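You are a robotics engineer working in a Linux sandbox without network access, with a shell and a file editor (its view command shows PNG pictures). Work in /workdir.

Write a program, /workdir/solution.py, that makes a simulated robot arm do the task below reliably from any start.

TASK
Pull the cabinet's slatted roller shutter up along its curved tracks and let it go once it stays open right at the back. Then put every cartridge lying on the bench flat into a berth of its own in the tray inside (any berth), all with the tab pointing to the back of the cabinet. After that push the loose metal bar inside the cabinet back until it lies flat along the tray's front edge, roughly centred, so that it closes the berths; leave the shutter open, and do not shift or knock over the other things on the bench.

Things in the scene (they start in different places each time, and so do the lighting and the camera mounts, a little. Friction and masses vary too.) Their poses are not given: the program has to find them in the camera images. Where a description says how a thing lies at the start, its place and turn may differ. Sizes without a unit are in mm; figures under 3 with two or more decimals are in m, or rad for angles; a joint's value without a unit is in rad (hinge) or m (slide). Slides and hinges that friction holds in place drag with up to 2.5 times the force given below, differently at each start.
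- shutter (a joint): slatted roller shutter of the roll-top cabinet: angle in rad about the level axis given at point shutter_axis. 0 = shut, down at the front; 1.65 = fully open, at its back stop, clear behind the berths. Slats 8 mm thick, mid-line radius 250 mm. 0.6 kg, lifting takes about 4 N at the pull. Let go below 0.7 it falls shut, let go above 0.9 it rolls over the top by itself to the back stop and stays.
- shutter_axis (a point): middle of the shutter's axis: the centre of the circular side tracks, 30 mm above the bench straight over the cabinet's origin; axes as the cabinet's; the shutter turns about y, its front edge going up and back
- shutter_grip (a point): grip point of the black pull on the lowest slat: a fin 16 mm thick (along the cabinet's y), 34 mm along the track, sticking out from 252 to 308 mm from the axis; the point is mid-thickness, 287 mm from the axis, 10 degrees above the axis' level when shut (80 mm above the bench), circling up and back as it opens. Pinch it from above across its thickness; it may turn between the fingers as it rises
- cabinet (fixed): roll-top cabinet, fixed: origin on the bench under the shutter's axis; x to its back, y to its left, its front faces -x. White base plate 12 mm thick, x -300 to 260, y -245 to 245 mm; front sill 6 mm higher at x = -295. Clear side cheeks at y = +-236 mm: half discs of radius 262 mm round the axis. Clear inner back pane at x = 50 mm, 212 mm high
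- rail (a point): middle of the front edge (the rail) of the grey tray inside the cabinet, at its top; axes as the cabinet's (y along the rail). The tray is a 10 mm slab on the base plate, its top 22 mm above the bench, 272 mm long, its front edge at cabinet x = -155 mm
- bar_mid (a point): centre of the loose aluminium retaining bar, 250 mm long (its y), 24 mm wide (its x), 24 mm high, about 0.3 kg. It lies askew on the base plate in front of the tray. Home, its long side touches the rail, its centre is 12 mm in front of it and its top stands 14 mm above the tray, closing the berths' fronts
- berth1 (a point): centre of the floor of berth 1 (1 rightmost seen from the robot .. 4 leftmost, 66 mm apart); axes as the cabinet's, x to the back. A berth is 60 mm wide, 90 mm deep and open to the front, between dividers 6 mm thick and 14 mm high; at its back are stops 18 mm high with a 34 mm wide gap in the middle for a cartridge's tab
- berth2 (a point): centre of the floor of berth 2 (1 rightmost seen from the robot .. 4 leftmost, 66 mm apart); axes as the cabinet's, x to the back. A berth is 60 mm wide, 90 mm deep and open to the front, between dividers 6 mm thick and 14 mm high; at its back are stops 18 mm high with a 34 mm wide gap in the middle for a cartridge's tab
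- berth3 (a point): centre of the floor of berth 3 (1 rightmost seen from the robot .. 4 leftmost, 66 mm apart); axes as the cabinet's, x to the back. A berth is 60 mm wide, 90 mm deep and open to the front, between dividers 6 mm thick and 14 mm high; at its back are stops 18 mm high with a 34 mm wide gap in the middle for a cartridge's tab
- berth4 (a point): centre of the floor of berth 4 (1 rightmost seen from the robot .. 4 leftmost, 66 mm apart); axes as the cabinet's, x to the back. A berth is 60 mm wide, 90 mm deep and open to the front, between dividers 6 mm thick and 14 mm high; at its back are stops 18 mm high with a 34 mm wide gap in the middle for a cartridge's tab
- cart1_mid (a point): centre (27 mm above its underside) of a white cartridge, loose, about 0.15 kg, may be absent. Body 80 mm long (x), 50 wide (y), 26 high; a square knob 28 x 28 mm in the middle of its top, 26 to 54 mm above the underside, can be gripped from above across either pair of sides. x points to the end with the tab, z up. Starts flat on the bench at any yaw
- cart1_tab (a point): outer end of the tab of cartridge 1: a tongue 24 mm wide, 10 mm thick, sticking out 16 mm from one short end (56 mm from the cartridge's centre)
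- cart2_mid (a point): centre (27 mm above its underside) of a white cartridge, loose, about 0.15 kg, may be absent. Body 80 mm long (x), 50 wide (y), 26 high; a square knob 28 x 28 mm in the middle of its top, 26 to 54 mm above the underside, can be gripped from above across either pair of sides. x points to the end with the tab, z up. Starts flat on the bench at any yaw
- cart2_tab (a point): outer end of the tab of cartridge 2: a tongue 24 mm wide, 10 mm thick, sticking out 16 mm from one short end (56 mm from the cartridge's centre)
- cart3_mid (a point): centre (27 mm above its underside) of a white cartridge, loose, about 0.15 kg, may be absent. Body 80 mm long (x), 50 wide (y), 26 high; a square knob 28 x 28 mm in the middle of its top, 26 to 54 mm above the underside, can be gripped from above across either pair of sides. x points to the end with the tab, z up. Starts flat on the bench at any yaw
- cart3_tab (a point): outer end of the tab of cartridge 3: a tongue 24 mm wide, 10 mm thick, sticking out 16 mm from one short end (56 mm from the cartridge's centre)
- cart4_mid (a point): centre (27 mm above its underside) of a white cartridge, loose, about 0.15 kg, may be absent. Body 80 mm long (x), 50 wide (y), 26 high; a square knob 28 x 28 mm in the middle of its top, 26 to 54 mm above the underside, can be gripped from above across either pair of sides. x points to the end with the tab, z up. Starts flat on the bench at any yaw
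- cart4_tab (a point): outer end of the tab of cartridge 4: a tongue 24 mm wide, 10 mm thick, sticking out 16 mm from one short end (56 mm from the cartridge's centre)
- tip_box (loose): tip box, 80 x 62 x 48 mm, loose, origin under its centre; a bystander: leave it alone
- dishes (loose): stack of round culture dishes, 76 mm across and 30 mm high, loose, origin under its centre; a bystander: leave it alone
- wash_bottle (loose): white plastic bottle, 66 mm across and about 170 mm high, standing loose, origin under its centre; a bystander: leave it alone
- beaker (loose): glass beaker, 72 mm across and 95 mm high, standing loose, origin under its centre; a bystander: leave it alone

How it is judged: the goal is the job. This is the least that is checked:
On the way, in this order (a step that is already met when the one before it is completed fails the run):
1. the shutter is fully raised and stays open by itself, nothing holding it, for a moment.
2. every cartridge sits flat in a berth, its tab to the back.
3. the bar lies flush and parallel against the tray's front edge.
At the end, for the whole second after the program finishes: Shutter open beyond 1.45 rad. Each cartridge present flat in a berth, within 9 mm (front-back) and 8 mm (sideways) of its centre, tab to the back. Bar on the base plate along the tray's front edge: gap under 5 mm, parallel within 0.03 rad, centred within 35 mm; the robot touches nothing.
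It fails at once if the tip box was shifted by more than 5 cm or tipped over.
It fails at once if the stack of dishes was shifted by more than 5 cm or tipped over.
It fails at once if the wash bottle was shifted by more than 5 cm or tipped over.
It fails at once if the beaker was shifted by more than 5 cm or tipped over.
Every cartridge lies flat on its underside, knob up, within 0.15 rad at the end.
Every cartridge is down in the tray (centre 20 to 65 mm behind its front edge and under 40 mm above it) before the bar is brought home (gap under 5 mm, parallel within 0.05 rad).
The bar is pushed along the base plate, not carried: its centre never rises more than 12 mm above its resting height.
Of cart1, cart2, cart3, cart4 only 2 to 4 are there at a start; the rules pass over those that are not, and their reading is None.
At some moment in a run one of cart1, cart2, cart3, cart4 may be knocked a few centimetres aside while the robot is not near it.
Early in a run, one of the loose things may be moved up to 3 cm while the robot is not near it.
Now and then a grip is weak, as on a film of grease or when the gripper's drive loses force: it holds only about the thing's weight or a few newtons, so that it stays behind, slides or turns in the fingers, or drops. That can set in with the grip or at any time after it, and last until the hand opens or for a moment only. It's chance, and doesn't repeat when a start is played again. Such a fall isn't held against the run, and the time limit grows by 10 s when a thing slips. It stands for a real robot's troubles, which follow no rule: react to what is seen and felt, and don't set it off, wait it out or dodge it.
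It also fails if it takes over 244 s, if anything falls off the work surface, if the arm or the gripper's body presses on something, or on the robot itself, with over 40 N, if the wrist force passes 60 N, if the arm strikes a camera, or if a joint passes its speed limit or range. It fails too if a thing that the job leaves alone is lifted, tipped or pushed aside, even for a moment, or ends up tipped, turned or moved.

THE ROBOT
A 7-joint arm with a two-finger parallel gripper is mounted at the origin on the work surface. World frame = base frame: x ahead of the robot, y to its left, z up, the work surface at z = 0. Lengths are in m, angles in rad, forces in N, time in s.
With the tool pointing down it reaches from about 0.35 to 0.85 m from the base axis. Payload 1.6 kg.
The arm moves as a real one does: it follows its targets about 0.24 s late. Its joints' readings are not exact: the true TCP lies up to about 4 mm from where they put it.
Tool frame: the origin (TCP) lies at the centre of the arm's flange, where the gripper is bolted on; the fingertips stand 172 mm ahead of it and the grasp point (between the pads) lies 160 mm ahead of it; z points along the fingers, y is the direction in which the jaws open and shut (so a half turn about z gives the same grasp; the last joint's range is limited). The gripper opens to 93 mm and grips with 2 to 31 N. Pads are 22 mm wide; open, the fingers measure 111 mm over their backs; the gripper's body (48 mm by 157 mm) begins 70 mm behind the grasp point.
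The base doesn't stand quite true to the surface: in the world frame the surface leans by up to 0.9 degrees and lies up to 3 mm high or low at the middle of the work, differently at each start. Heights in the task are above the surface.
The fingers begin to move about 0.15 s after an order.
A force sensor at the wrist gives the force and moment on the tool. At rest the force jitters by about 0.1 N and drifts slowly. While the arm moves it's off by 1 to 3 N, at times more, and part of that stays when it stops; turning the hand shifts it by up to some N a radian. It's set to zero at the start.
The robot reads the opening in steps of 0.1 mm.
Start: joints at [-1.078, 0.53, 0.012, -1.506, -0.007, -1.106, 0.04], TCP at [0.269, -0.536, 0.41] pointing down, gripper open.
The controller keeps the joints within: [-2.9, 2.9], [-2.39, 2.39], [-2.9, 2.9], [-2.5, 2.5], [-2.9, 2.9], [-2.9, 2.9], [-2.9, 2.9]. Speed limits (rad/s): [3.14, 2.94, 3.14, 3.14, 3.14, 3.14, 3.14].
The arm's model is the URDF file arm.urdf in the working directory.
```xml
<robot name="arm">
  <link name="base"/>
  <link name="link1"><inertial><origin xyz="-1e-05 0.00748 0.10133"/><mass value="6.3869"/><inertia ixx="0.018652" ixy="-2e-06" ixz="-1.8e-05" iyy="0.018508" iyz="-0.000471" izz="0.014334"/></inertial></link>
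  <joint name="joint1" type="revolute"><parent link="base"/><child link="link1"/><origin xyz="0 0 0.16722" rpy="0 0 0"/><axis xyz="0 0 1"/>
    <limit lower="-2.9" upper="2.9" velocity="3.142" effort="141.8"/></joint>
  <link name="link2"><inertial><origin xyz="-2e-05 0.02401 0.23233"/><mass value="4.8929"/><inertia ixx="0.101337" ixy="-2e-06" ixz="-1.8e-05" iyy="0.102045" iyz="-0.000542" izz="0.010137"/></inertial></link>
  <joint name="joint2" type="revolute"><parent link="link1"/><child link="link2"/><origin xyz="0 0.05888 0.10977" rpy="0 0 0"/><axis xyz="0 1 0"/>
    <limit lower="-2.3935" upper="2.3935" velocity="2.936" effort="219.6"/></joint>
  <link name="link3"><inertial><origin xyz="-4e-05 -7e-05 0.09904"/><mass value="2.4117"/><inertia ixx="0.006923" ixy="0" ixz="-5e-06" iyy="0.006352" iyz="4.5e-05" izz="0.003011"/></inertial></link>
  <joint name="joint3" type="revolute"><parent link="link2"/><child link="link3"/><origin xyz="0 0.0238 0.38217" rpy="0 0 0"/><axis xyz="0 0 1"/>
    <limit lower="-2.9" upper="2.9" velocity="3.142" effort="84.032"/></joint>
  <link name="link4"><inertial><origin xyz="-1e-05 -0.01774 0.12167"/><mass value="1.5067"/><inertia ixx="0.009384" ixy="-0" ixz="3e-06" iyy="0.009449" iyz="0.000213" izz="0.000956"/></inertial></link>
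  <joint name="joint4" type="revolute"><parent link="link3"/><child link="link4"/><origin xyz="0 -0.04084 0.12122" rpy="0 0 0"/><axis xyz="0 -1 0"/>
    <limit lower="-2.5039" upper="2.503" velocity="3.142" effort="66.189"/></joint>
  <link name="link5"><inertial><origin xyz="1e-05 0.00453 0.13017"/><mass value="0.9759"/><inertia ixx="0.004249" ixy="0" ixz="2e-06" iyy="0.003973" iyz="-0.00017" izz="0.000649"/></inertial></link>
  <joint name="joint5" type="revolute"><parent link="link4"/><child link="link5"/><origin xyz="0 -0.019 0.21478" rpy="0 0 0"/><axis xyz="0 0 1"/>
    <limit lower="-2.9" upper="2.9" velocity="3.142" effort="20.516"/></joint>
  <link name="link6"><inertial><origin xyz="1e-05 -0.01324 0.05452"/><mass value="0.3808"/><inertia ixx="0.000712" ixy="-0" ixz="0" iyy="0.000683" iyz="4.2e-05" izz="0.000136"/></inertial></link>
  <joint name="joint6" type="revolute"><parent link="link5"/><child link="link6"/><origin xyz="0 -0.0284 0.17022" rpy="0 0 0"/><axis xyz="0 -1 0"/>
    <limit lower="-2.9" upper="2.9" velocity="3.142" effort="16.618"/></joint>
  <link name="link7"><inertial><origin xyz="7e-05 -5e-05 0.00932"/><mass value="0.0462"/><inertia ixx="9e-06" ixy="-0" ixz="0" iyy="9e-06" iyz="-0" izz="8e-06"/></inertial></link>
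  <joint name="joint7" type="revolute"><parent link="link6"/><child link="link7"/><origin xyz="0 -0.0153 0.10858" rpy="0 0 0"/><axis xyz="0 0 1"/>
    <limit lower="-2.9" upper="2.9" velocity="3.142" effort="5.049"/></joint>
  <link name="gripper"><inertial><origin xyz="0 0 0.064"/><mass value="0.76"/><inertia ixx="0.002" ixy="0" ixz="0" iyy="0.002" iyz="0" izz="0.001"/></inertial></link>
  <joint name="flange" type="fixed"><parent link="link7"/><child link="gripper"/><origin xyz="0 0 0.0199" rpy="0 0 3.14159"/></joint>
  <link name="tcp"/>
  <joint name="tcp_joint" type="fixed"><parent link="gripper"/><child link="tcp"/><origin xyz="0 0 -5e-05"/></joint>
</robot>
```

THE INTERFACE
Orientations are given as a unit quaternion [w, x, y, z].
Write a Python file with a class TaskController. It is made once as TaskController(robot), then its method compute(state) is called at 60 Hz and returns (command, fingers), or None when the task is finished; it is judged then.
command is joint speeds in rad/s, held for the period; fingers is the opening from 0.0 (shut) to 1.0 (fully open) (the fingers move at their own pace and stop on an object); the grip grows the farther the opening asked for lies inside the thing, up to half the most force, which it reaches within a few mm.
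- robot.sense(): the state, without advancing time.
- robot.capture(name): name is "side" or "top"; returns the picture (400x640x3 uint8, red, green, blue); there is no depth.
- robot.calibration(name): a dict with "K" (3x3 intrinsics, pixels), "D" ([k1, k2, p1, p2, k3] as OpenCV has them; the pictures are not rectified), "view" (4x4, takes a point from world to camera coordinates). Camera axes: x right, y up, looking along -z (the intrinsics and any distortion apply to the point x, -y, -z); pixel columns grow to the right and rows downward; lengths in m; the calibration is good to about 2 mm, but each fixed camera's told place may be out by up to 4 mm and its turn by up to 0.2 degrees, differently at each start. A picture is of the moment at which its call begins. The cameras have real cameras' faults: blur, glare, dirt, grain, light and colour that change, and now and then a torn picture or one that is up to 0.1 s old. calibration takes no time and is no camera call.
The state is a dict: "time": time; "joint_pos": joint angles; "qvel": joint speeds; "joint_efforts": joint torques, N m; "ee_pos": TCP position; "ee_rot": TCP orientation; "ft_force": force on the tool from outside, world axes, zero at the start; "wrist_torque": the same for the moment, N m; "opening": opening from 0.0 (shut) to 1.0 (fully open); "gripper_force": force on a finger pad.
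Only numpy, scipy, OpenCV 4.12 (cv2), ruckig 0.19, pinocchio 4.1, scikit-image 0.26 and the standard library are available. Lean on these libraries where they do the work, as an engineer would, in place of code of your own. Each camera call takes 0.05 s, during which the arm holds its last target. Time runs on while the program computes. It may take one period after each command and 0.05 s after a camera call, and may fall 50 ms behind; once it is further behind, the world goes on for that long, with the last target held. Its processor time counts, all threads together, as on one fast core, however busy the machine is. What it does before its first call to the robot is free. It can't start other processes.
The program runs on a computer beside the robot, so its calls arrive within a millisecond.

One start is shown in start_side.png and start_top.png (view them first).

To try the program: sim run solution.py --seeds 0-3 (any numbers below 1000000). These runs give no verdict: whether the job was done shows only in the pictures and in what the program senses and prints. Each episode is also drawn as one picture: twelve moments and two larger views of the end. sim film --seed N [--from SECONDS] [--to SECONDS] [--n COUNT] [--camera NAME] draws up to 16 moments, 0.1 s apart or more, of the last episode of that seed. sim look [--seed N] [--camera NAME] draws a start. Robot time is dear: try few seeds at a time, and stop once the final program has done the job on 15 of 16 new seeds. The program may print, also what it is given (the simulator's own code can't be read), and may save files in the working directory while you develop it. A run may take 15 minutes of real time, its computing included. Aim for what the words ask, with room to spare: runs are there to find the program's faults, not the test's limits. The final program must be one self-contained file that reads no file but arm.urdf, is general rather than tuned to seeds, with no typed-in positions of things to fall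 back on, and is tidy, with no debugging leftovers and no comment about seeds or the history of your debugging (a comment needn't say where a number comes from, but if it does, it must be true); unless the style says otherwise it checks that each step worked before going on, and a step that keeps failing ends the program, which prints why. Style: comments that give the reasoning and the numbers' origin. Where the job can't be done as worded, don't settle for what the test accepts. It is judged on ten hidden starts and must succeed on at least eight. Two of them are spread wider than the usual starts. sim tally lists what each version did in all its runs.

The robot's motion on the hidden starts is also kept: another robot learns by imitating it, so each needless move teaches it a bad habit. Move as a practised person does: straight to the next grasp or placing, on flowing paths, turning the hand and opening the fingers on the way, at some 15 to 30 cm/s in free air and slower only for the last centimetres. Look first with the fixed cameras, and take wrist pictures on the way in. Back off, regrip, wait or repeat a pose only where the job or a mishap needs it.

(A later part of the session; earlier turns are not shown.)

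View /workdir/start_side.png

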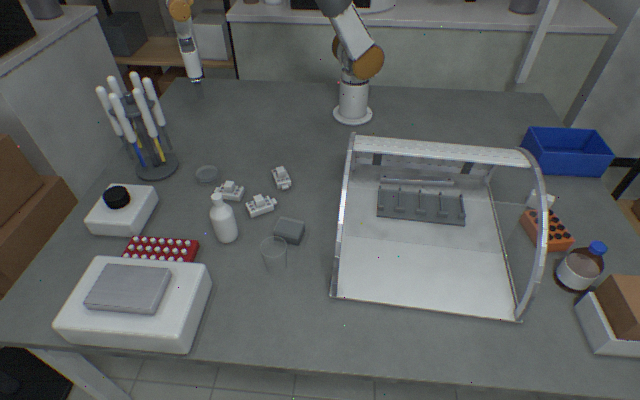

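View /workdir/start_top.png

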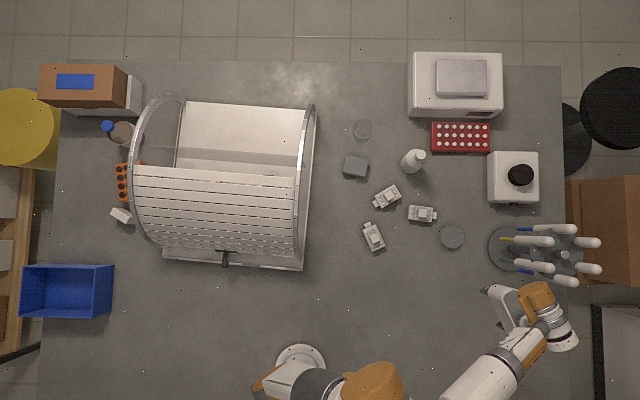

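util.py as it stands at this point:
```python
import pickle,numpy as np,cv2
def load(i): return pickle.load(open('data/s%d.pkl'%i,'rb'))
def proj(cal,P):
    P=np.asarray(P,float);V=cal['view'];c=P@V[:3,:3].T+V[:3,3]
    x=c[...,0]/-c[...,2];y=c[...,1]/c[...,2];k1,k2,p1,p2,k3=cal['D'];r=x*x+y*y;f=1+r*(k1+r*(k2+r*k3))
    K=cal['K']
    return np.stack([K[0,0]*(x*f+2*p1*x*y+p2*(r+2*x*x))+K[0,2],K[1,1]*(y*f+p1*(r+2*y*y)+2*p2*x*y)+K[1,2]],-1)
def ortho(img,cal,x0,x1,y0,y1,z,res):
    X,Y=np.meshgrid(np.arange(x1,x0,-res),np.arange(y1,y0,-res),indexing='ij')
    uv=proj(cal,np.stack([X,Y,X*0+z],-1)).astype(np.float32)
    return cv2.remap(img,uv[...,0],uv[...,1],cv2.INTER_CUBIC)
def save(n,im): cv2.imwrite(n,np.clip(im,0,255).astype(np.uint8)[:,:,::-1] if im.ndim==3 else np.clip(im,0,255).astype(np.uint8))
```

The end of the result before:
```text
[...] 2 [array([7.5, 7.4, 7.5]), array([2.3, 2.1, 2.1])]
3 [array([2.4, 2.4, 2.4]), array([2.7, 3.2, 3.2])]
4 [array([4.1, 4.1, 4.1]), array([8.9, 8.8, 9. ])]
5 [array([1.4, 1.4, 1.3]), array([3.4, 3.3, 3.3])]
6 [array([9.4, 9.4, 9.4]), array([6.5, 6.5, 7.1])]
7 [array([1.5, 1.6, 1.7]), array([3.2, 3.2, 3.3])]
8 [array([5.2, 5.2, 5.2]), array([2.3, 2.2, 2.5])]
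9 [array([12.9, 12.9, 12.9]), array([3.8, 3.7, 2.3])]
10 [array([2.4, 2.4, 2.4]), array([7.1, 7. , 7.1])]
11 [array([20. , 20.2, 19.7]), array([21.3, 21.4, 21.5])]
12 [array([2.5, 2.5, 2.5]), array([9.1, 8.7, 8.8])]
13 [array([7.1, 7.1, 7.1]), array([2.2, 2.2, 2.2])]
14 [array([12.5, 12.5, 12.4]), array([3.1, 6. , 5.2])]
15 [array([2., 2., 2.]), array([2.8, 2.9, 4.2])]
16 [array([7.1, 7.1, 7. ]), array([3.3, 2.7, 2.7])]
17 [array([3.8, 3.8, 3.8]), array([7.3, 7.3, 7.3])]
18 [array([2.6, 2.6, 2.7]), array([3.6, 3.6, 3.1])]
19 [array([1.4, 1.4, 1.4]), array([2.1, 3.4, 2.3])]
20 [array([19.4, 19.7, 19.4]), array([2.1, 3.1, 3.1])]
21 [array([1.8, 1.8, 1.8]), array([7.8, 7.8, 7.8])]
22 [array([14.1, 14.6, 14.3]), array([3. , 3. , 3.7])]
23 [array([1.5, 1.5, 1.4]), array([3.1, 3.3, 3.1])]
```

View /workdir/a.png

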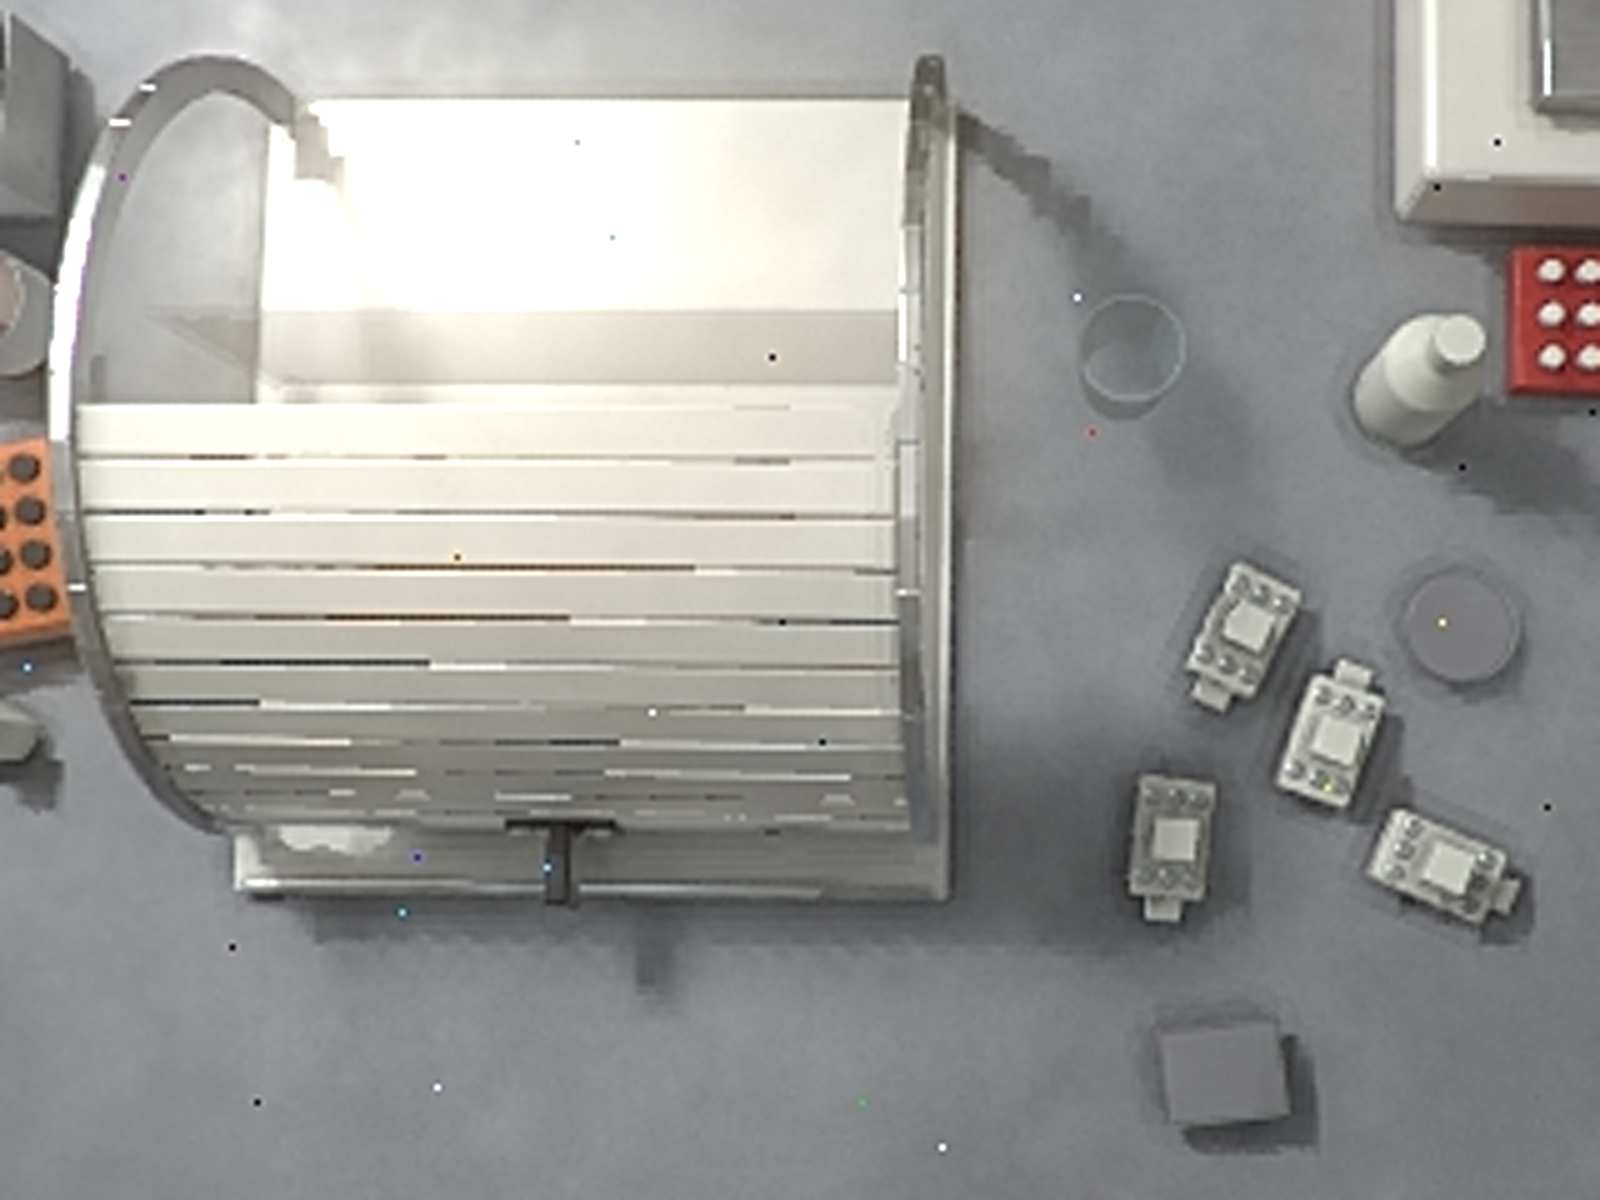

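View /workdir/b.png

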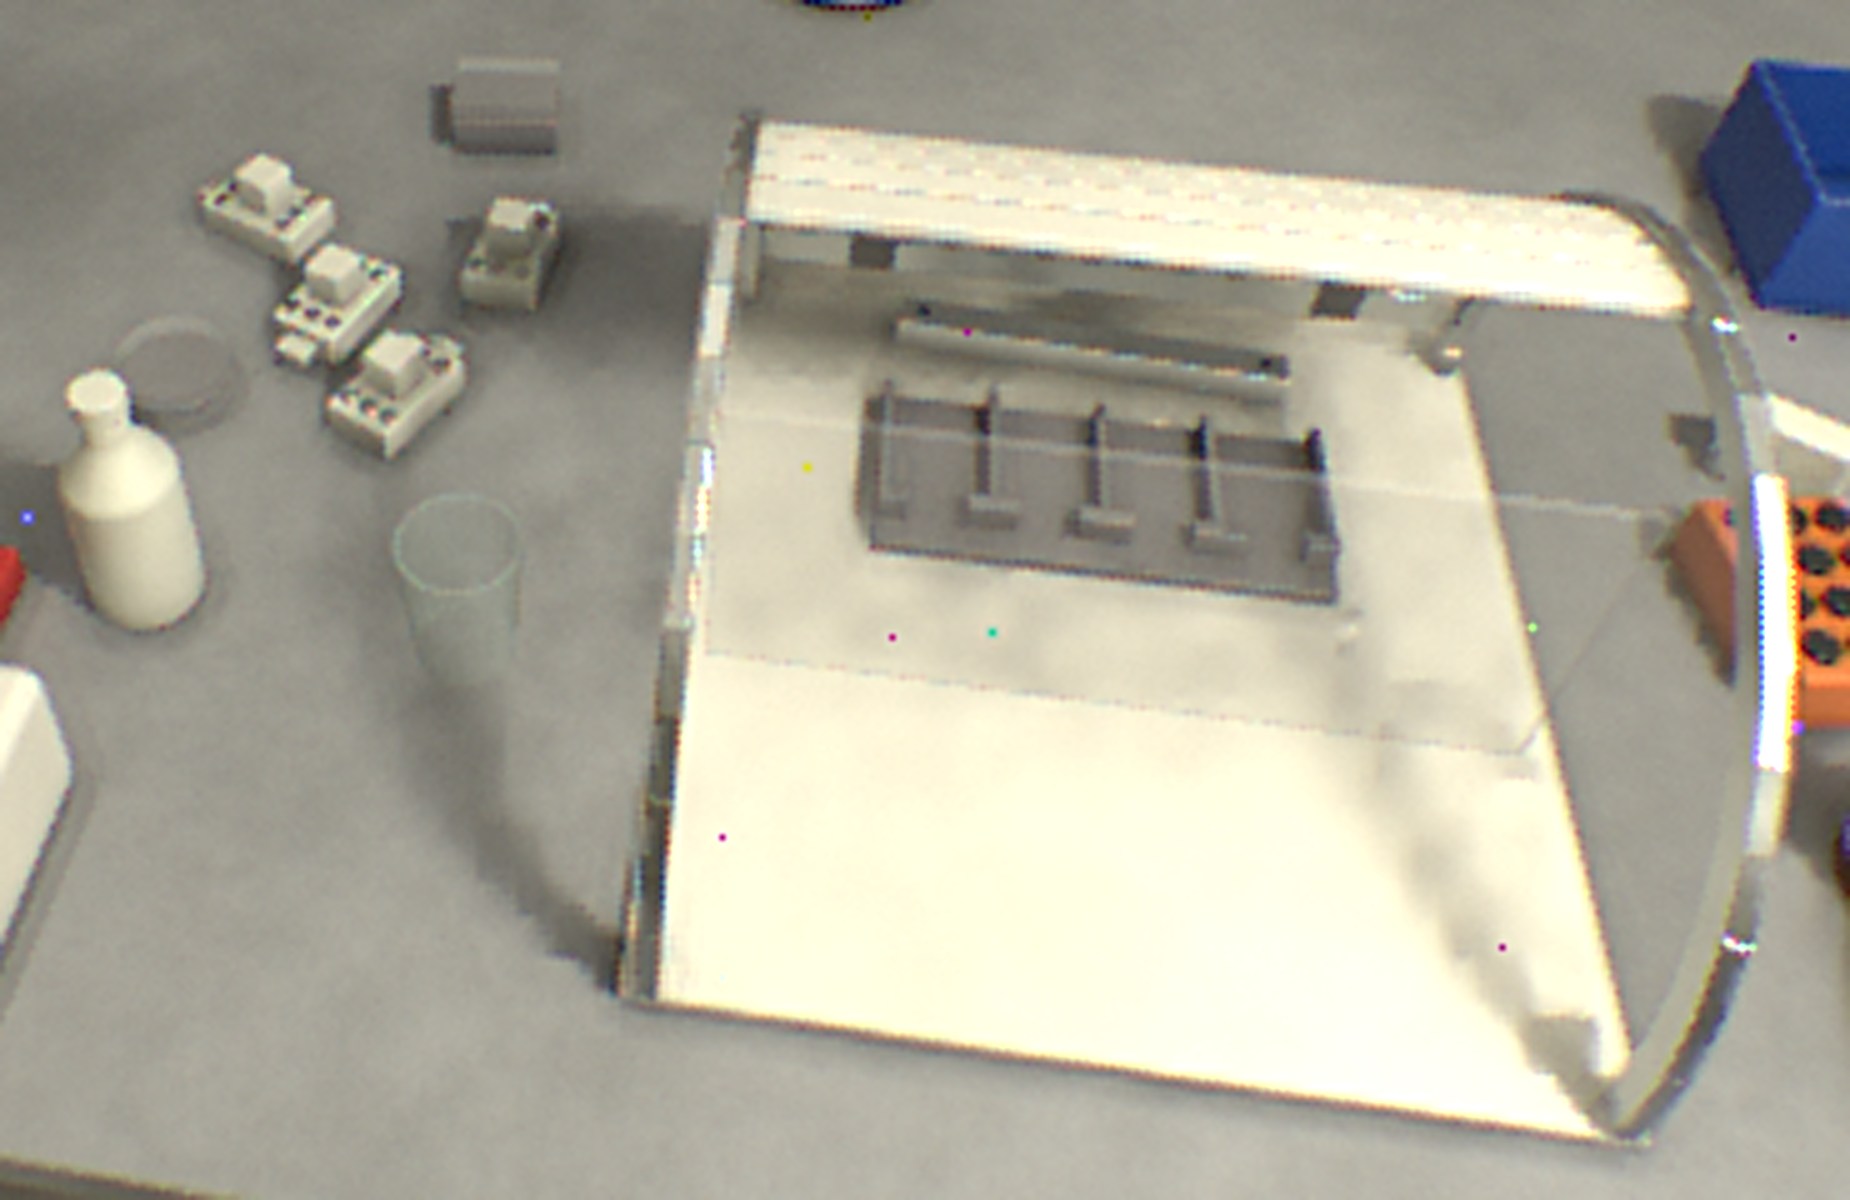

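```bash
cd /workdir; python3 - <<'E'
from util import *
d=load(7)
o=[ortho(np.mean(d[n],0).astype(np.float32),d[n+'_cal'],0.2,1.0,-0.15,0.55,0.012,0.001) for n in('top','side')]
save('a.png',np.hstack(o))
rows=[]
for n in('top','side'):
    ims=[]
    for i in range(24):
        d=load(i);ims.append(ortho(np.mean(d[n],0).astype(np.float32),d[n+'_cal'],-0.12,0.12,-0.12,0.12,0.012,0.0005))
    rows.append(np.hstack([np.mean(ims,0),ims[3],ims[8],ims[11]]))
save('b.png',np.vstack(rows)*1.2)
E
```

View /workdir/a.png

View /workdir/b.png

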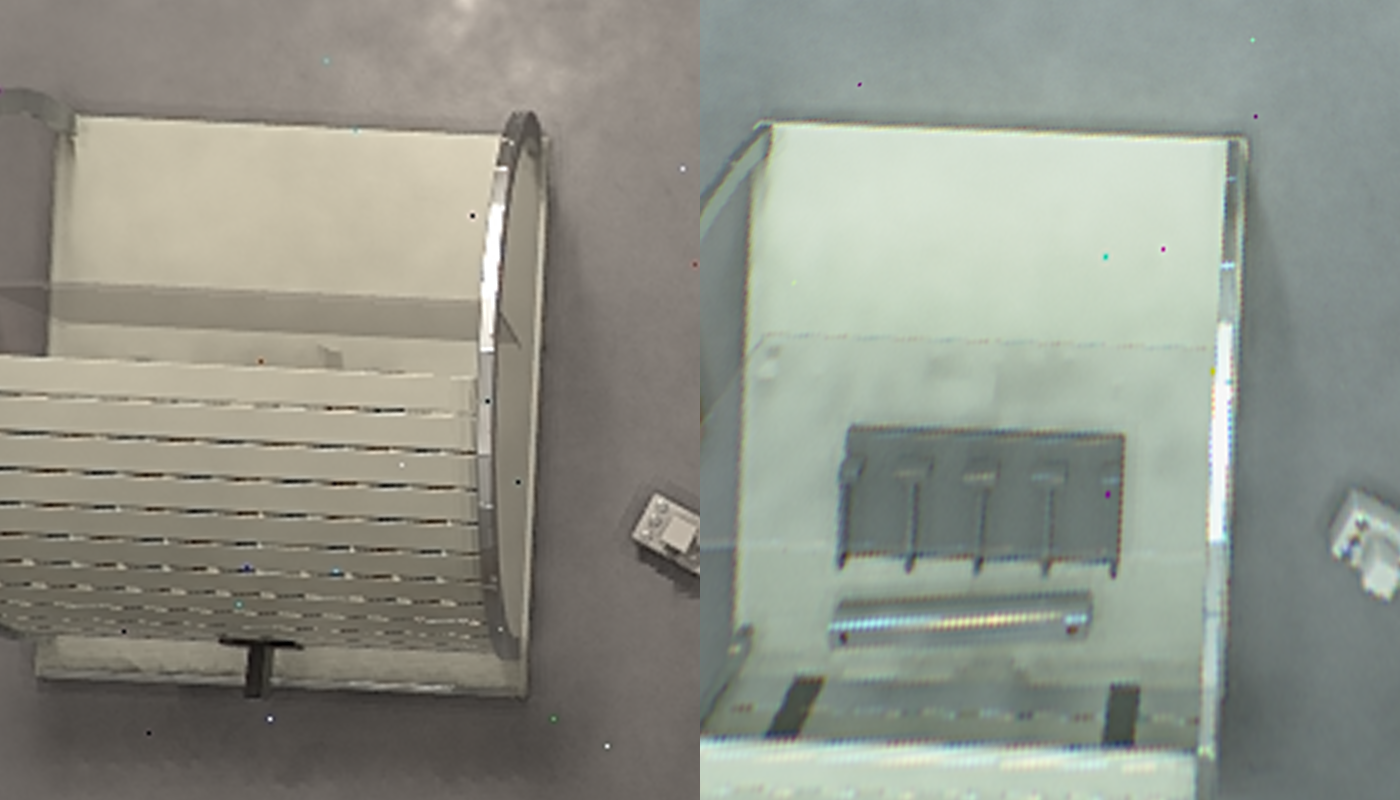

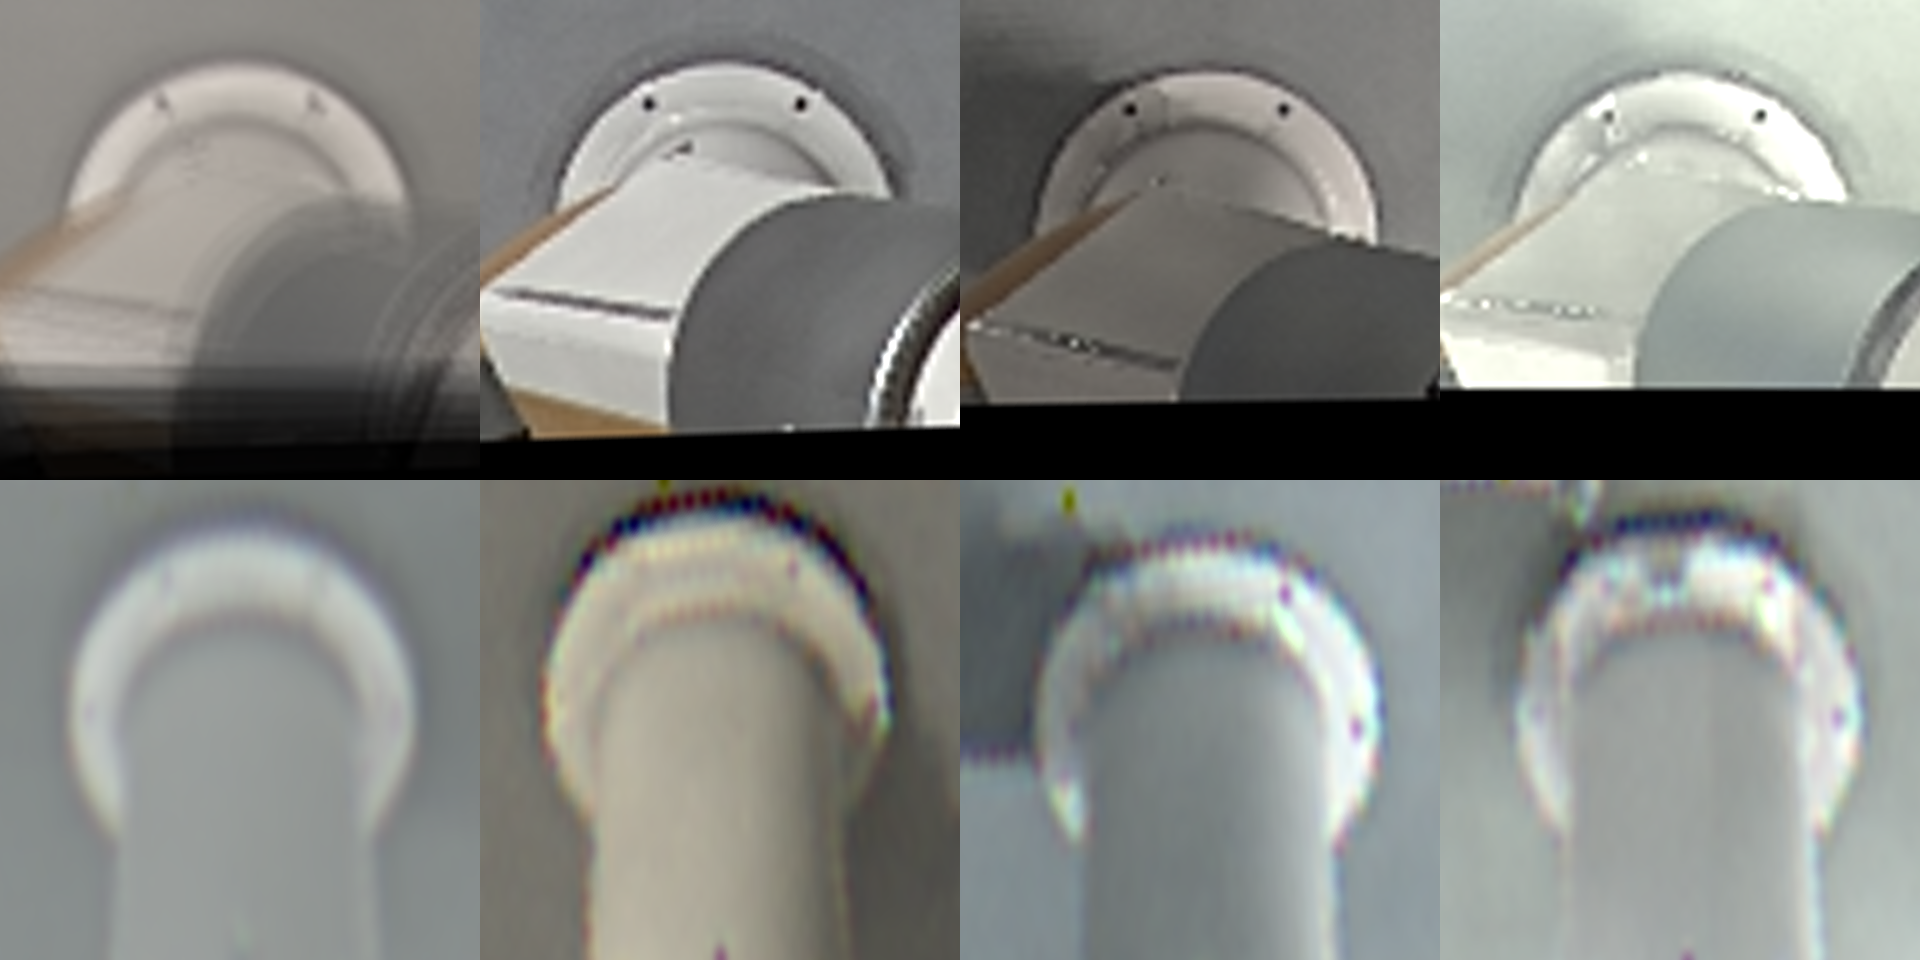

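```bash
cd /workdir; mkdir -p src; cat > src/a_head.py <<'E'
"""Open the roll-top cabinet, berth the cartridges and push the retaining bar home.

The file has three parts: vision (models of the things, fitted to the two fixed cameras), motion
(kinematics and timed paths) and the job itself. The job is a generator that yields one command per
control period. Units are m, rad, N and s. Sizes come from the task's description unless a comment
says that they were measured.
"""
import time
from collections import deque
from dataclasses import dataclass

import cv2
import numpy as np
import pinocchio as pin
from scipy import ndimage
from scipy.interpolate import BSpline
from scipy.spatial.transform import Rotation

DT = 1 / 60
X, Y, Z = np.eye(3)

# Cabinet, in its own frame.
PLATE_FRONT, PLATE_BACK, PLATE_HALF, PLATE_TOP = -0.300, 0.260, 0.245, 0.012
SILL_TOP = 0.018
AXIS_HEIGHT, CHEEK_Y, CHEEK_RADIUS = 0.030, 0.236, 0.262
PULL_RADIUS, PULL_SHUT, PULL_THICK = 0.287, np.radians(10), 0.016
RAIL_X, TRAY_HALF, TRAY_TOP = -0.155, 0.136, 0.022
TRAY_BACK = -0.035                          # measured in the pictures
BERTH_X = RAIL_X + 0.045                    # berths are 90 mm deep and begin at the rail
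BERTH_Y = 0.066 * (np.arange(4) - 1.5)
DIVIDER_HEIGHT, STOP_HEIGHT = 0.014, 0.018
BAR_HALF_LENGTH, BAR_HALF_WIDTH, BAR_HEIGHT = 0.125, 0.012, 0.024

# The rim of the robot's own foot, measured in the pictures.
FOOT_RADIUS, FOOT_TOP = 0.086, 0.010


class Failure(Exception):
    """A step that cannot be done; its text says why."""


def wrap(angle):
    return (angle + np.pi) % (2 * np.pi) - np.pi


def turn(vector):
    """Rotation matrix of a rotation vector."""
    return pin.exp3(np.asarray(vector, float))


@dataclass
class Frame:
    """A rigid placement; calling it takes local points to the parent frame."""
    R: np.ndarray
    p: np.ndarray

    def __call__(self, points):
        return np.asarray(points, float) @ self.R.T + self.p

    def local(self, points):
        return (np.asarray(points, float) - self.p) @ self.R

    def child(self, x, y, yaw, z=0.0):
        return Frame(self.R @ turn(yaw * Z), self([x, y, z]))


WORLD = Frame(np.eye(3), np.zeros(3))

E
cat > src/b_cab.py <<'E'

# ---------------------------------------------------------------------------------------------
# Vision
# ---------------------------------------------------------------------------------------------

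class Camera:
    """Pinhole camera with lens distortion; `frame` has OpenCV's axes."""

    def __init__(self, K, D, frame):
        self.K, self.D, self.frame = K, D, frame

    @classmethod
    def from_calibration(cls, calibration):
        pose = np.linalg.inv(calibration["view"])
        return cls(np.asarray(calibration["K"]), np.asarray(calibration["D"]),
                   Frame(pose[:3, :3] * [1, -1, -1], pose[:3, 3]))

    def nudged(self, change):
        return Camera(self.K, self.D, Frame(turn(change[3:]) @ self.frame.R, self.frame.p + change[:3]))

    def project(self, points):
        # Written out because cv2.projectPoints always builds a Jacobian, too slow for whole grids.
        c = self.frame.local(points)
        x, y = c[..., 0] / c[..., 2], c[..., 1] / c[..., 2]
        k1, k2, p1, p2, k3 = self.D
        r2 = np.minimum(x * x + y * y, 1.5)     # the polynomial folds back outside the picture
        radial = 1 + r2 * (k1 + r2 * (k2 + r2 * k3))
        u = x * radial + 2 * p1 * x * y + p2 * (r2 + 2 * x * x)
        v = y * radial + 2 * p2 * x * y + p1 * (r2 + 2 * y * y)
        return np.stack([self.K[0, 0] * u + self.K[0, 2], self.K[1, 1] * v + self.K[1, 2]], -1)


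def develop(pictures):
    """Log brightness of a burst of pictures. The median drops a torn one and tames grain; the
    logarithm makes a contrast the same in light and in shadow."""
    greys = [cv2.cvtColor(p, cv2.COLOR_RGB2GRAY).astype(np.float32) for p in pictures]
    if len(greys) == 3:
        a, b, c = greys
        grey = np.maximum(np.minimum(a, b), np.minimum(np.maximum(a, b), c))
    else:
        grey = sum(greys) / len(greys)
    return cv2.log(grey + 20)


def sample(image, pixels):
    """Bilinear values at an (n, m, 2) array of pixels."""
    return cv2.remap(image, pixels.astype(np.float32), None, cv2.INTER_LINEAR,
                     borderMode=cv2.BORDER_REPLICATE)


def plan_view(image, camera, frame, xs, ys, z):
    """The picture laid out on the plane at height z of a frame: rows along xs, columns along ys."""
    gx, gy = np.meshgrid(xs, ys, indexing="ij")
    return sample(image, camera.project(frame(np.stack([gx, gy, np.full_like(gx, z)], -1))))


def edge(start, end, bright, count):
    """Points along a straight edge, as rows of (point, tangent, direction of the brighter side)."""
    along = np.subtract(end, start)
    return np.array([(p, along / np.linalg.norm(along), bright) for p in np.linspace(start, end, count)])


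def find_edges(image, camera, frame, edges, reach):
    """Look across each edge point, `reach` pixels either way, for the steepest rise towards its
    bright side. Returns the pixels found, the edges' normals and a weight from 0 to 1."""
    points, tangents, brights = edges.transpose(1, 0, 2)
    at = camera.project(frame(points))
    along = camera.project(frame(points + 1e-3 * tangents)) - at
    normal = along[:, ::-1] * [1, -1] / np.linalg.norm(along, axis=1, keepdims=True)
    normal *= np.sign(np.sum(normal * (camera.project(frame(points + 1e-3 * brights)) - at), 1))[:, None]
    steps = np.arange(-reach - 1, reach + 1.01, 0.25)
    lines = at[:, None] + steps[:, None] * normal[:, None]
    profile = sum(sample(image, lines + k * (normal[:, ::-1] * [1, -1])[:, None]) for k in (-1, 0, 1)) / 3
    slope = 4 * ndimage.gaussian_filter1d(profile, 2.5, axis=1, order=1, mode="nearest")[:, 4:-4]
    best = slope.argmax(1)
    inside = (best > 0) & (best < slope.shape[1] - 1)
    weight = inside * np.clip(slope.max(1) / 0.05, 0, 1) ** 2      # 5 % a pixel is a clear edge
    return at + steps[4:-4][best, None] * normal, normal, weight


def edge_votes(plan, step, edges, yaws):
    """How well a plan view shows `edges` with their origin on each cell, for each yaw. Contrast is
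    capped so that a long faint outline beats a short glaring one."""
    plan = cv2.GaussianBlur(plan, (0, 0), 1.0)
    gx, gy = np.gradient(plan)
    size = np.sqrt(gx * gx + gy * gy + 0.02 ** 2)
    pad = int(np.linalg.norm(edges[:, 0, :2], axis=1).max() / step) + 2
    gx, gy = np.pad(gx / size, pad), np.pad(gy / size, pad)
    votes = np.zeros((len(yaws), *plan.shape), np.float32)
    for vote, yaw in zip(votes, yaws):
        R = turn(yaw * Z)
        for bright in np.unique(edges[:, 2], axis=0):
            nx, ny, _ = (R @ bright).tolist()
            facing = nx * gx + ny * gy
            points = edges[(edges[:, 2] == bright).all(1), 0] @ R.T
            for i, j in np.rint(points[:, :2] / step).astype(int) + pad:
                vote += facing[i:i + plan.shape[0], j:j + plan.shape[1]]
    return votes / len(edges)


def pull_point(angle, radius=PULL_RADIUS):
    """Point of the pull's mid-line, in the cabinet's frame, at a given opening of the shutter."""
    return np.array([-radius * np.cos(PULL_SHUT + angle), 0, AXIS_HEIGHT + radius * np.sin(PULL_SHUT + angle)])


def tray_edges(eye):
    """Outline of the dark tray on the white plate. An edge whose wall faces the eye (given in the
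    cabinet's frame) shows at the wall's foot, the others at its top."""
    def height(faces_eye):
        return PLATE_TOP if faces_eye else TRAY_TOP
    z = height(eye[0] > TRAY_BACK)
    parts = [edge([TRAY_BACK, -0.125, z], [TRAY_BACK, 0.125, z], X, 16)]
    z = height(eye[0] < RAIL_X)
    parts += [edge([RAIL_X, y - 0.018, z], [RAIL_X, y + 0.018, z], -X, 4) for y in BERTH_Y]
    for side in (-1, 1):
        faces_eye = side * eye[1] > TRAY_HALF
        y, z = (TRAY_HALF, PLATE_TOP) if faces_eye else (TRAY_HALF - 0.001, TRAY_TOP + DIVIDER_HEIGHT)
        parts.append(edge([-0.145, side * y, z], [-0.075, side * y, z], side * Y, 10))
    return np.concatenate(parts)


def shut_cabinet_edges(name, eye):
    """The edges that a camera sees while the shutter is down."""
    z = PLATE_TOP
    parts = [edge([PLATE_BACK, -0.2, z], [PLATE_BACK, 0.2, z], -X, 20)]
    if name == "side":
        parts += [edge([-0.19, PLATE_HALF, z], [0.2, PLATE_HALF, z], -Y, 16), tray_edges(eye)]
    else:
        parts += [edge([0.07, PLATE_HALF, z], [0.21, PLATE_HALF, z], -Y, 12),
                  edge([-0.29, -PLATE_HALF, z], [0.2, -PLATE_HALF, z], Y, 20)]
        for side in (-1, 1):
            parts.append(edge([PLATE_FRONT, side * 0.05, SILL_TOP], [PLATE_FRONT, side * 0.23, SILL_TOP], X, 10))
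            corner = [0, side * PULL_THICK / 2, -0.017 if side * eye[1] > 0 else 0.017]
            parts.append(edge(pull_point(0, 0.27) + corner, pull_point(0, 0.3) + corner, side * Y, 6))
    return np.concatenate(parts)


def foot_edges(name):
    """The part of the foot's rim that the arm leaves in view at the start."""
    span = 1.1 if name == "top" else 1.8
    out = np.array([turn(a * Z) @ X for a in np.linspace(-span, span, 24)])
    return np.stack([FOOT_RADIUS * out + FOOT_TOP * Z, np.cross(Z, out), -out], 1)


def fit_edges(scene, start, spread, reaches):
    """Robust Gauss-Newton fit of edge models. `scene(parameters)` lists (image, camera, frame, edges);
    `spread` is each parameter's prior deviation from `start`. The edges are sought anew for each of
    the shrinking `reaches`. Returns the parameters and the share of edge points that agree."""
    start, spread = np.asarray(start, float), np.asarray(spread, float)
    u = np.zeros(len(start))
    for reach in reaches:
        found, normal, weight = map(np.concatenate,
                                    zip(*[find_edges(*view, reach) for view in scene(start + u * spread)]))

        def misses(v):
            at = np.concatenate([cam.project(frame(e[:, 0])) for _, cam, frame, e in scene(start + v * spread)])
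            return np.sum((at - found) * normal, 1)

        miss = misses(u)
        J = np.stack([(misses(u + 1e-3 * d) - miss) / 1e-3 for d in np.eye(len(u))], 1)
        for _ in range(4):
            w = weight / (1 + (miss / 0.5) ** 2) / 0.7 ** 2     # Cauchy weights; 0.7 px for each point
            step = -np.linalg.solve(J.T @ (w[:, None] * J) + np.eye(len(u)), J.T @ (w * miss) + u)
            u, miss = u + step, miss + J @ step
    return start + u * spread, np.mean((np.abs(miss) < 1) & (weight > 0.1))


def survey_cabinet(images, cameras):
    """Find the shut cabinet. Returns its frame, whose xy plane is the bench, and corrected cameras."""
    # Search all places within reach, with the front turned roughly to the robot.
    step = 0.006
    xs, ys, yaws = np.arange(0.1, 1.15, step), np.arange(-0.6, 0.75, step), np.arange(-0.48, 0.49, 0.03)
    votes = sum(edge_votes(plan_view(images[n], cam, WORLD, xs, ys, PLATE_TOP), step,
                           shut_cabinet_edges(n, X), yaws) for n, cam in cameras.items())
    k, i, j = np.unravel_index(votes.argmax(), votes.shape)
    rough = WORLD.child(xs[i], ys[j], yaws[k])
    edges = {n: (shut_cabinet_edges(n, rough.local(cam.frame.p)), foot_edges(n)) for n, cam in cameras.items()}

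    # The told camera poses are out by as much as a berth's clearance. Adjust them together with the
    # cabinet: both must see the same cabinet, and the robot's foot at the origin.
    def unpack(v):
        return (Frame(turn(v[3:6]) @ rough.R, rough.p + v[:3]),
                {n: cam.nudged(d) for (n, cam), d in zip(cameras.items(), v[6:].reshape(2, 6))})

    def scene(v):
        frame, cams = unpack(v)
        return [(images[n], cam, f, e) for n, cam in cams.items() for f, e in zip((frame, WORLD), edges[n])]

    # Priors: about half of each stated bound (3 mm, 0.9 degrees; 4 mm, 0.2 degrees).
    spread = [0.02, 0.02, 0.0025, 0.008, 0.008, 0.05] + 2 * (3 * [0.002] + 3 * [0.0018])
    fitted, agreement = fit_edges(scene, np.zeros(18), spread, (5, 3, 2))
    if agreement < 0.45:
        raise Failure(f"the cabinet was not found (only {agreement:.0%} of its outline fits)")
    return unpack(fitted)

E
cat > t_cab.py <<'E'
from util import *
import time
exec(open('src/a_head.py').read()+open('src/b_cab.py').read())
np.set_printoptions(precision=1,suppress=True,linewidth=200)
acc={};pl={'top':[],'side':[]}
for i in range(24):
    d=load(i);cams={n:Camera.from_calibration(d[n+'_cal']) for n in('top','side')}
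    ims={n:develop(d[n][:3]) for n in cams}
    t=time.process_time();F,c2=survey_cabinet(ims,cams);t=time.process_time()-t
    ag=[]
    for n in cams:
        for k,f,e in(('cab',F,shut_cabinet_edges(n,F.local(c2[n].frame.p))),('foot',WORLD,foot_edges(n))):
            fo,no,w=find_edges(ims[n],c2[n],f,e,3);m=np.sum((fo-c2[n].project(f(e[:,0])))*no,1);acc.setdefault((n,k),[]).append(m);ag.append(100*np.mean(abs(m)<1))
        pl[n].append(plan_view(ims[n],c2[n],F,np.arange(.3,-.35,-.001),np.arange(.3,-.3,-.001),.012))
    print(i,F.p*1e3,pin.log3(F.R)*1e3,np.array(ag),'%.2f'%t,(c2['top'].project(F.p)-cams['top'].project(F.p))*3.4)
for k in acc: print(k,np.median(acc[k],0),'\n  sd',np.median(abs(acc[k]-np.median(acc[k],0)),0)*1.5)
save('a.png',np.exp(np.hstack([np.mean(pl[n],0) for n in pl]))*1.2-20)
E
python3 t_cab.py
```

View /workdir/a.png

```text
0 [701.9 124.1   2. ] [  5.4   8.3 -77.6] [100.  100.   97.7 100. ] 0.22 [-2.  -3.3]
1 [662.6 247.6  -2.4] [-1.5 17.4 72. ] [ 85.7 100.   81.8 100. ] 0.21 [-4.4  5.2]
2 [626.9 235.3   3.3] [  8.1   5.1 -64.9] [ 84.5 100.   84.1  91.7] 0.18 [-0.3 -2.9]
3 [690.1 198.8   0.1] [-2.4 -4.7 13.7] [ 90.5 100.   88.6  62.5] 0.17 [ 1.8 -0.6]
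4 [682.5 237.5  -1.5] [ -6.4  13.4 -68. ] [ 96.4 100.   96.6 100. ] 0.20 [-1.7  0.2]
5 [625.6 232.6   2.4] [  6.5  10.2 -32.6] [100.  100.   89.8  95.8] 0.17 [ 0.5 -0.2]
6 [682.6 204.7   1.1] [ -0.2  11.9 -20.3] [ 91.7 100.   92.   87.5] 0.19 [0.7 2. ]
7 [611.4 258.4   3.8] [  4.9   8.9 -40. ] [ 92.9 100.  100.   75. ] 0.21 [ 2.  -2.3]
8 [680.7 269.5  -0.5] [-1.5  7.2 44.2] [ 91.7 100.   87.5 100. ] 0.19 [2.8 2.6]
9 [674.9 246.2  -3.3] [-1.3 11.8 45. ] [ 88.1 100.   77.3 100. ] 0.19 [-0.6 -4.5]
10 [621.1 236.7  -1.6] [  7.3  -6.5 -59.3] [ 84.5 100.   72.7 100. ] 0.21 [-0.2 -0.4]
11 [595.9 263.3  -4.7] [ -3.5  -4.1 -74.4] [ 95.2 100.  100.  100. ] 0.18 [2.1 5. ]
12 [694.  146.6   0.3] [ -2.5   0.7 -51.8] [ 83.3 100.   96.6 100. ] 0.20 [-1.1 -0.6]
13 [711.8 238.8   0.5] [  2.3  13.3 -36.4] [ 85.7 100.   85.2 100. ] 0.19 [-3.4 -5.4]
14 [701.1 214.2   0.1] [-8.   3.9 59.4] [ 78.6 100.   93.2 100. ] 0.20 [-1.5  1.7]
15 [685.3 171.    0.8] [  6.4   7.8 -71.9] [ 79.8 100.   85.2 100. ] 0.19 [-0.9  0.2]
16 [687.3 109.5   0.1] [ -3.4   8.4 -26.1] [ 73.8 100.   96.6 100. ] 0.19 [2.9 4. ]
17 [634.3 256.1  -1.6] [  5.7 -13.7 -20.2] [ 85.7 100.   70.5 100. ] 0.21 [-2.2  2.9]
18 [643.8 211.5   1.7] [  3.9  -2.8 -64.8] [ 89.3 100.  100.  100. ] 0.20 [-0.1 -1.7]
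19 [683.7 190.8   0.7] [  2.9   5.  -66.6] [ 97.6 100.   95.5 100. ] 0.20 [ 0.1 -4.8]
20 [645.7 266.2  -1.5] [-7.9 -1.9  4.5] [ 84.5 100.   93.2  91.7] 0.20 [3.2 1.5]
21 [696.  163.   -0.5] [ -5.2  14.7 -67.4] [ 75.  100.   93.2  83.3] 0.21 [-5.3 -2.6]
22 [654.9 265.9  -0.3] [-0.2 11.  23.3] [ 84.5 100.   88.6 100. ] 0.20 [0.1 1.3]
23 [597.  265.4   0.6] [ -3.6   2.1 -64. ] [ 84.5 100.   83.  100. ] 0.19 [ 0.6 -1.3]
('top', 'cab') [ 0.2  0.   0.2  0.   0.2  0.   0.2  0.2  0.   0.2  0.1  0.2  0.1  0.   0.2  0.   0.   0.   0.1  0.2  3.   2.9  3.   3.   2.9  3.   3.   3.   3.   3.   3.   3.   0.   0.   0.   0.   0.   0.   0.
  0.   0.   0.   0.   0.   0.   0.   0.   0.   0.   0.   0.   0.   0.3  0.3  0.3  0.3  0.3  0.3  0.2  0.4  0.3  0.3 -0.5 -0.5 -0.5 -0.7 -0.7 -1.   0.2  0.3  0.3  0.3  0.3  0.3  0.3  0.2  0.2  0.2
 -0.4 -0.5 -0.3 -0.5 -0.5 -0.3] 
  sd [0.4 0.  0.4 0.  0.  0.  0.2 0.  0.  0.  0.2 0.  0.2 0.  0.  0.  0.2 0.  0.2 0.4 0.  0.2 0.  0.  0.2 0.  0.  0.  0.  0.  0.  0.  0.  0.  0.  0.4 0.4 0.4 0.4 0.  0.4 0.  0.  0.  0.  0.  0.  0.  0.
 0.  0.  0.  0.4 0.  0.  0.2 0.  0.4 0.  0.2 0.4 0.4 0.4 0.4 0.4 0.7 0.8 1.1 0.  0.4 0.4 0.4 0.4 0.4 0.2 0.4 0.4 0.4 0.2 0.  0.4 0.4 0.2 0.4]
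('top', 'foot') [0.2 0.2 0.2 0.  0.  0.  0.  0.  0.  0.  0.  0.  0.  0.1 0.  0.  0.  0.  0.  0.  0.  0.  0.  0.2] 
  sd [0.  0.2 0.4 0.  0.2 0.  0.  0.  0.  0.2 0.  0.  0.  0.2 0.  0.  0.  0.  0.  0.  0.  0.  0.  0. ]
('side', 'cab') [ 0.   0.   0.   0.   0.   0.   0.   0.   0.   0.   0.   0.   0.   0.   0.   0.   0.   0.   0.   0.   0.2  0.2  0.2  0.2  0.3  0.2  0.   0.   0.2  0.   0.   0.   0.   0.   0.   0.  -0.2 -0.3 -0.2
 -0.2 -0.3 -0.2 -0.3 -0.3 -0.3 -0.3 -0.3 -0.3 -0.3 -0.3 -0.2 -0.2 -0.2  0.   0.  -0.1 -0.2  0.   0.   0.   0.   0.   0.   0.   0.   0.   0.   0.   0.  -0.3 -0.5 -0.3 -0.3 -0.6  0.   0.  -0.1 -0.1
  0.   0.   0.   0.   0.   0.   0.   0.   0.   0.2] 
  sd [0.4 0.2 0.2 0.4 0.  0.  0.  0.  0.  0.  0.  0.  0.  0.  0.  0.  0.2 0.4 0.4 0.4 0.4 0.4 0.4 0.4 0.4 0.4 0.4 0.  0.4 0.  0.  0.4 0.2 0.4 0.4 0.4 0.  0.  0.  0.  0.  0.  0.  0.  0.  0.4 0.  0.2 0.
 0.2 0.  0.2 0.4 0.  0.4 0.2 0.4 0.2 0.4 0.2 0.  0.4 0.4 0.4 0.  0.  0.  0.4 0.4 0.4 0.7 0.6 0.8 0.9 0.4 0.4 0.4 0.2 0.4 0.  0.4 0.4 0.4 0.4 0.4 0.4 0.4 0.4]
('side', 'foot') [ 0.   0.   0.   0.   0.  -0.1 -0.1 -0.2 -0.3 -0.3 -0.4 -0.5 -0.4 -0.5 -0.5 -0.5 -0.3 -0.2  0.   0.   0.   0.   0.   0. ] 
  sd [0.  0.2 0.4 0.2 0.4 0.2 0.2 0.4 0.4 0.4 0.4 0.4 0.6 0.4 0.4 0.4 0.4 0.4 0.4 0.  0.  0.  0.4 0.4]
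```

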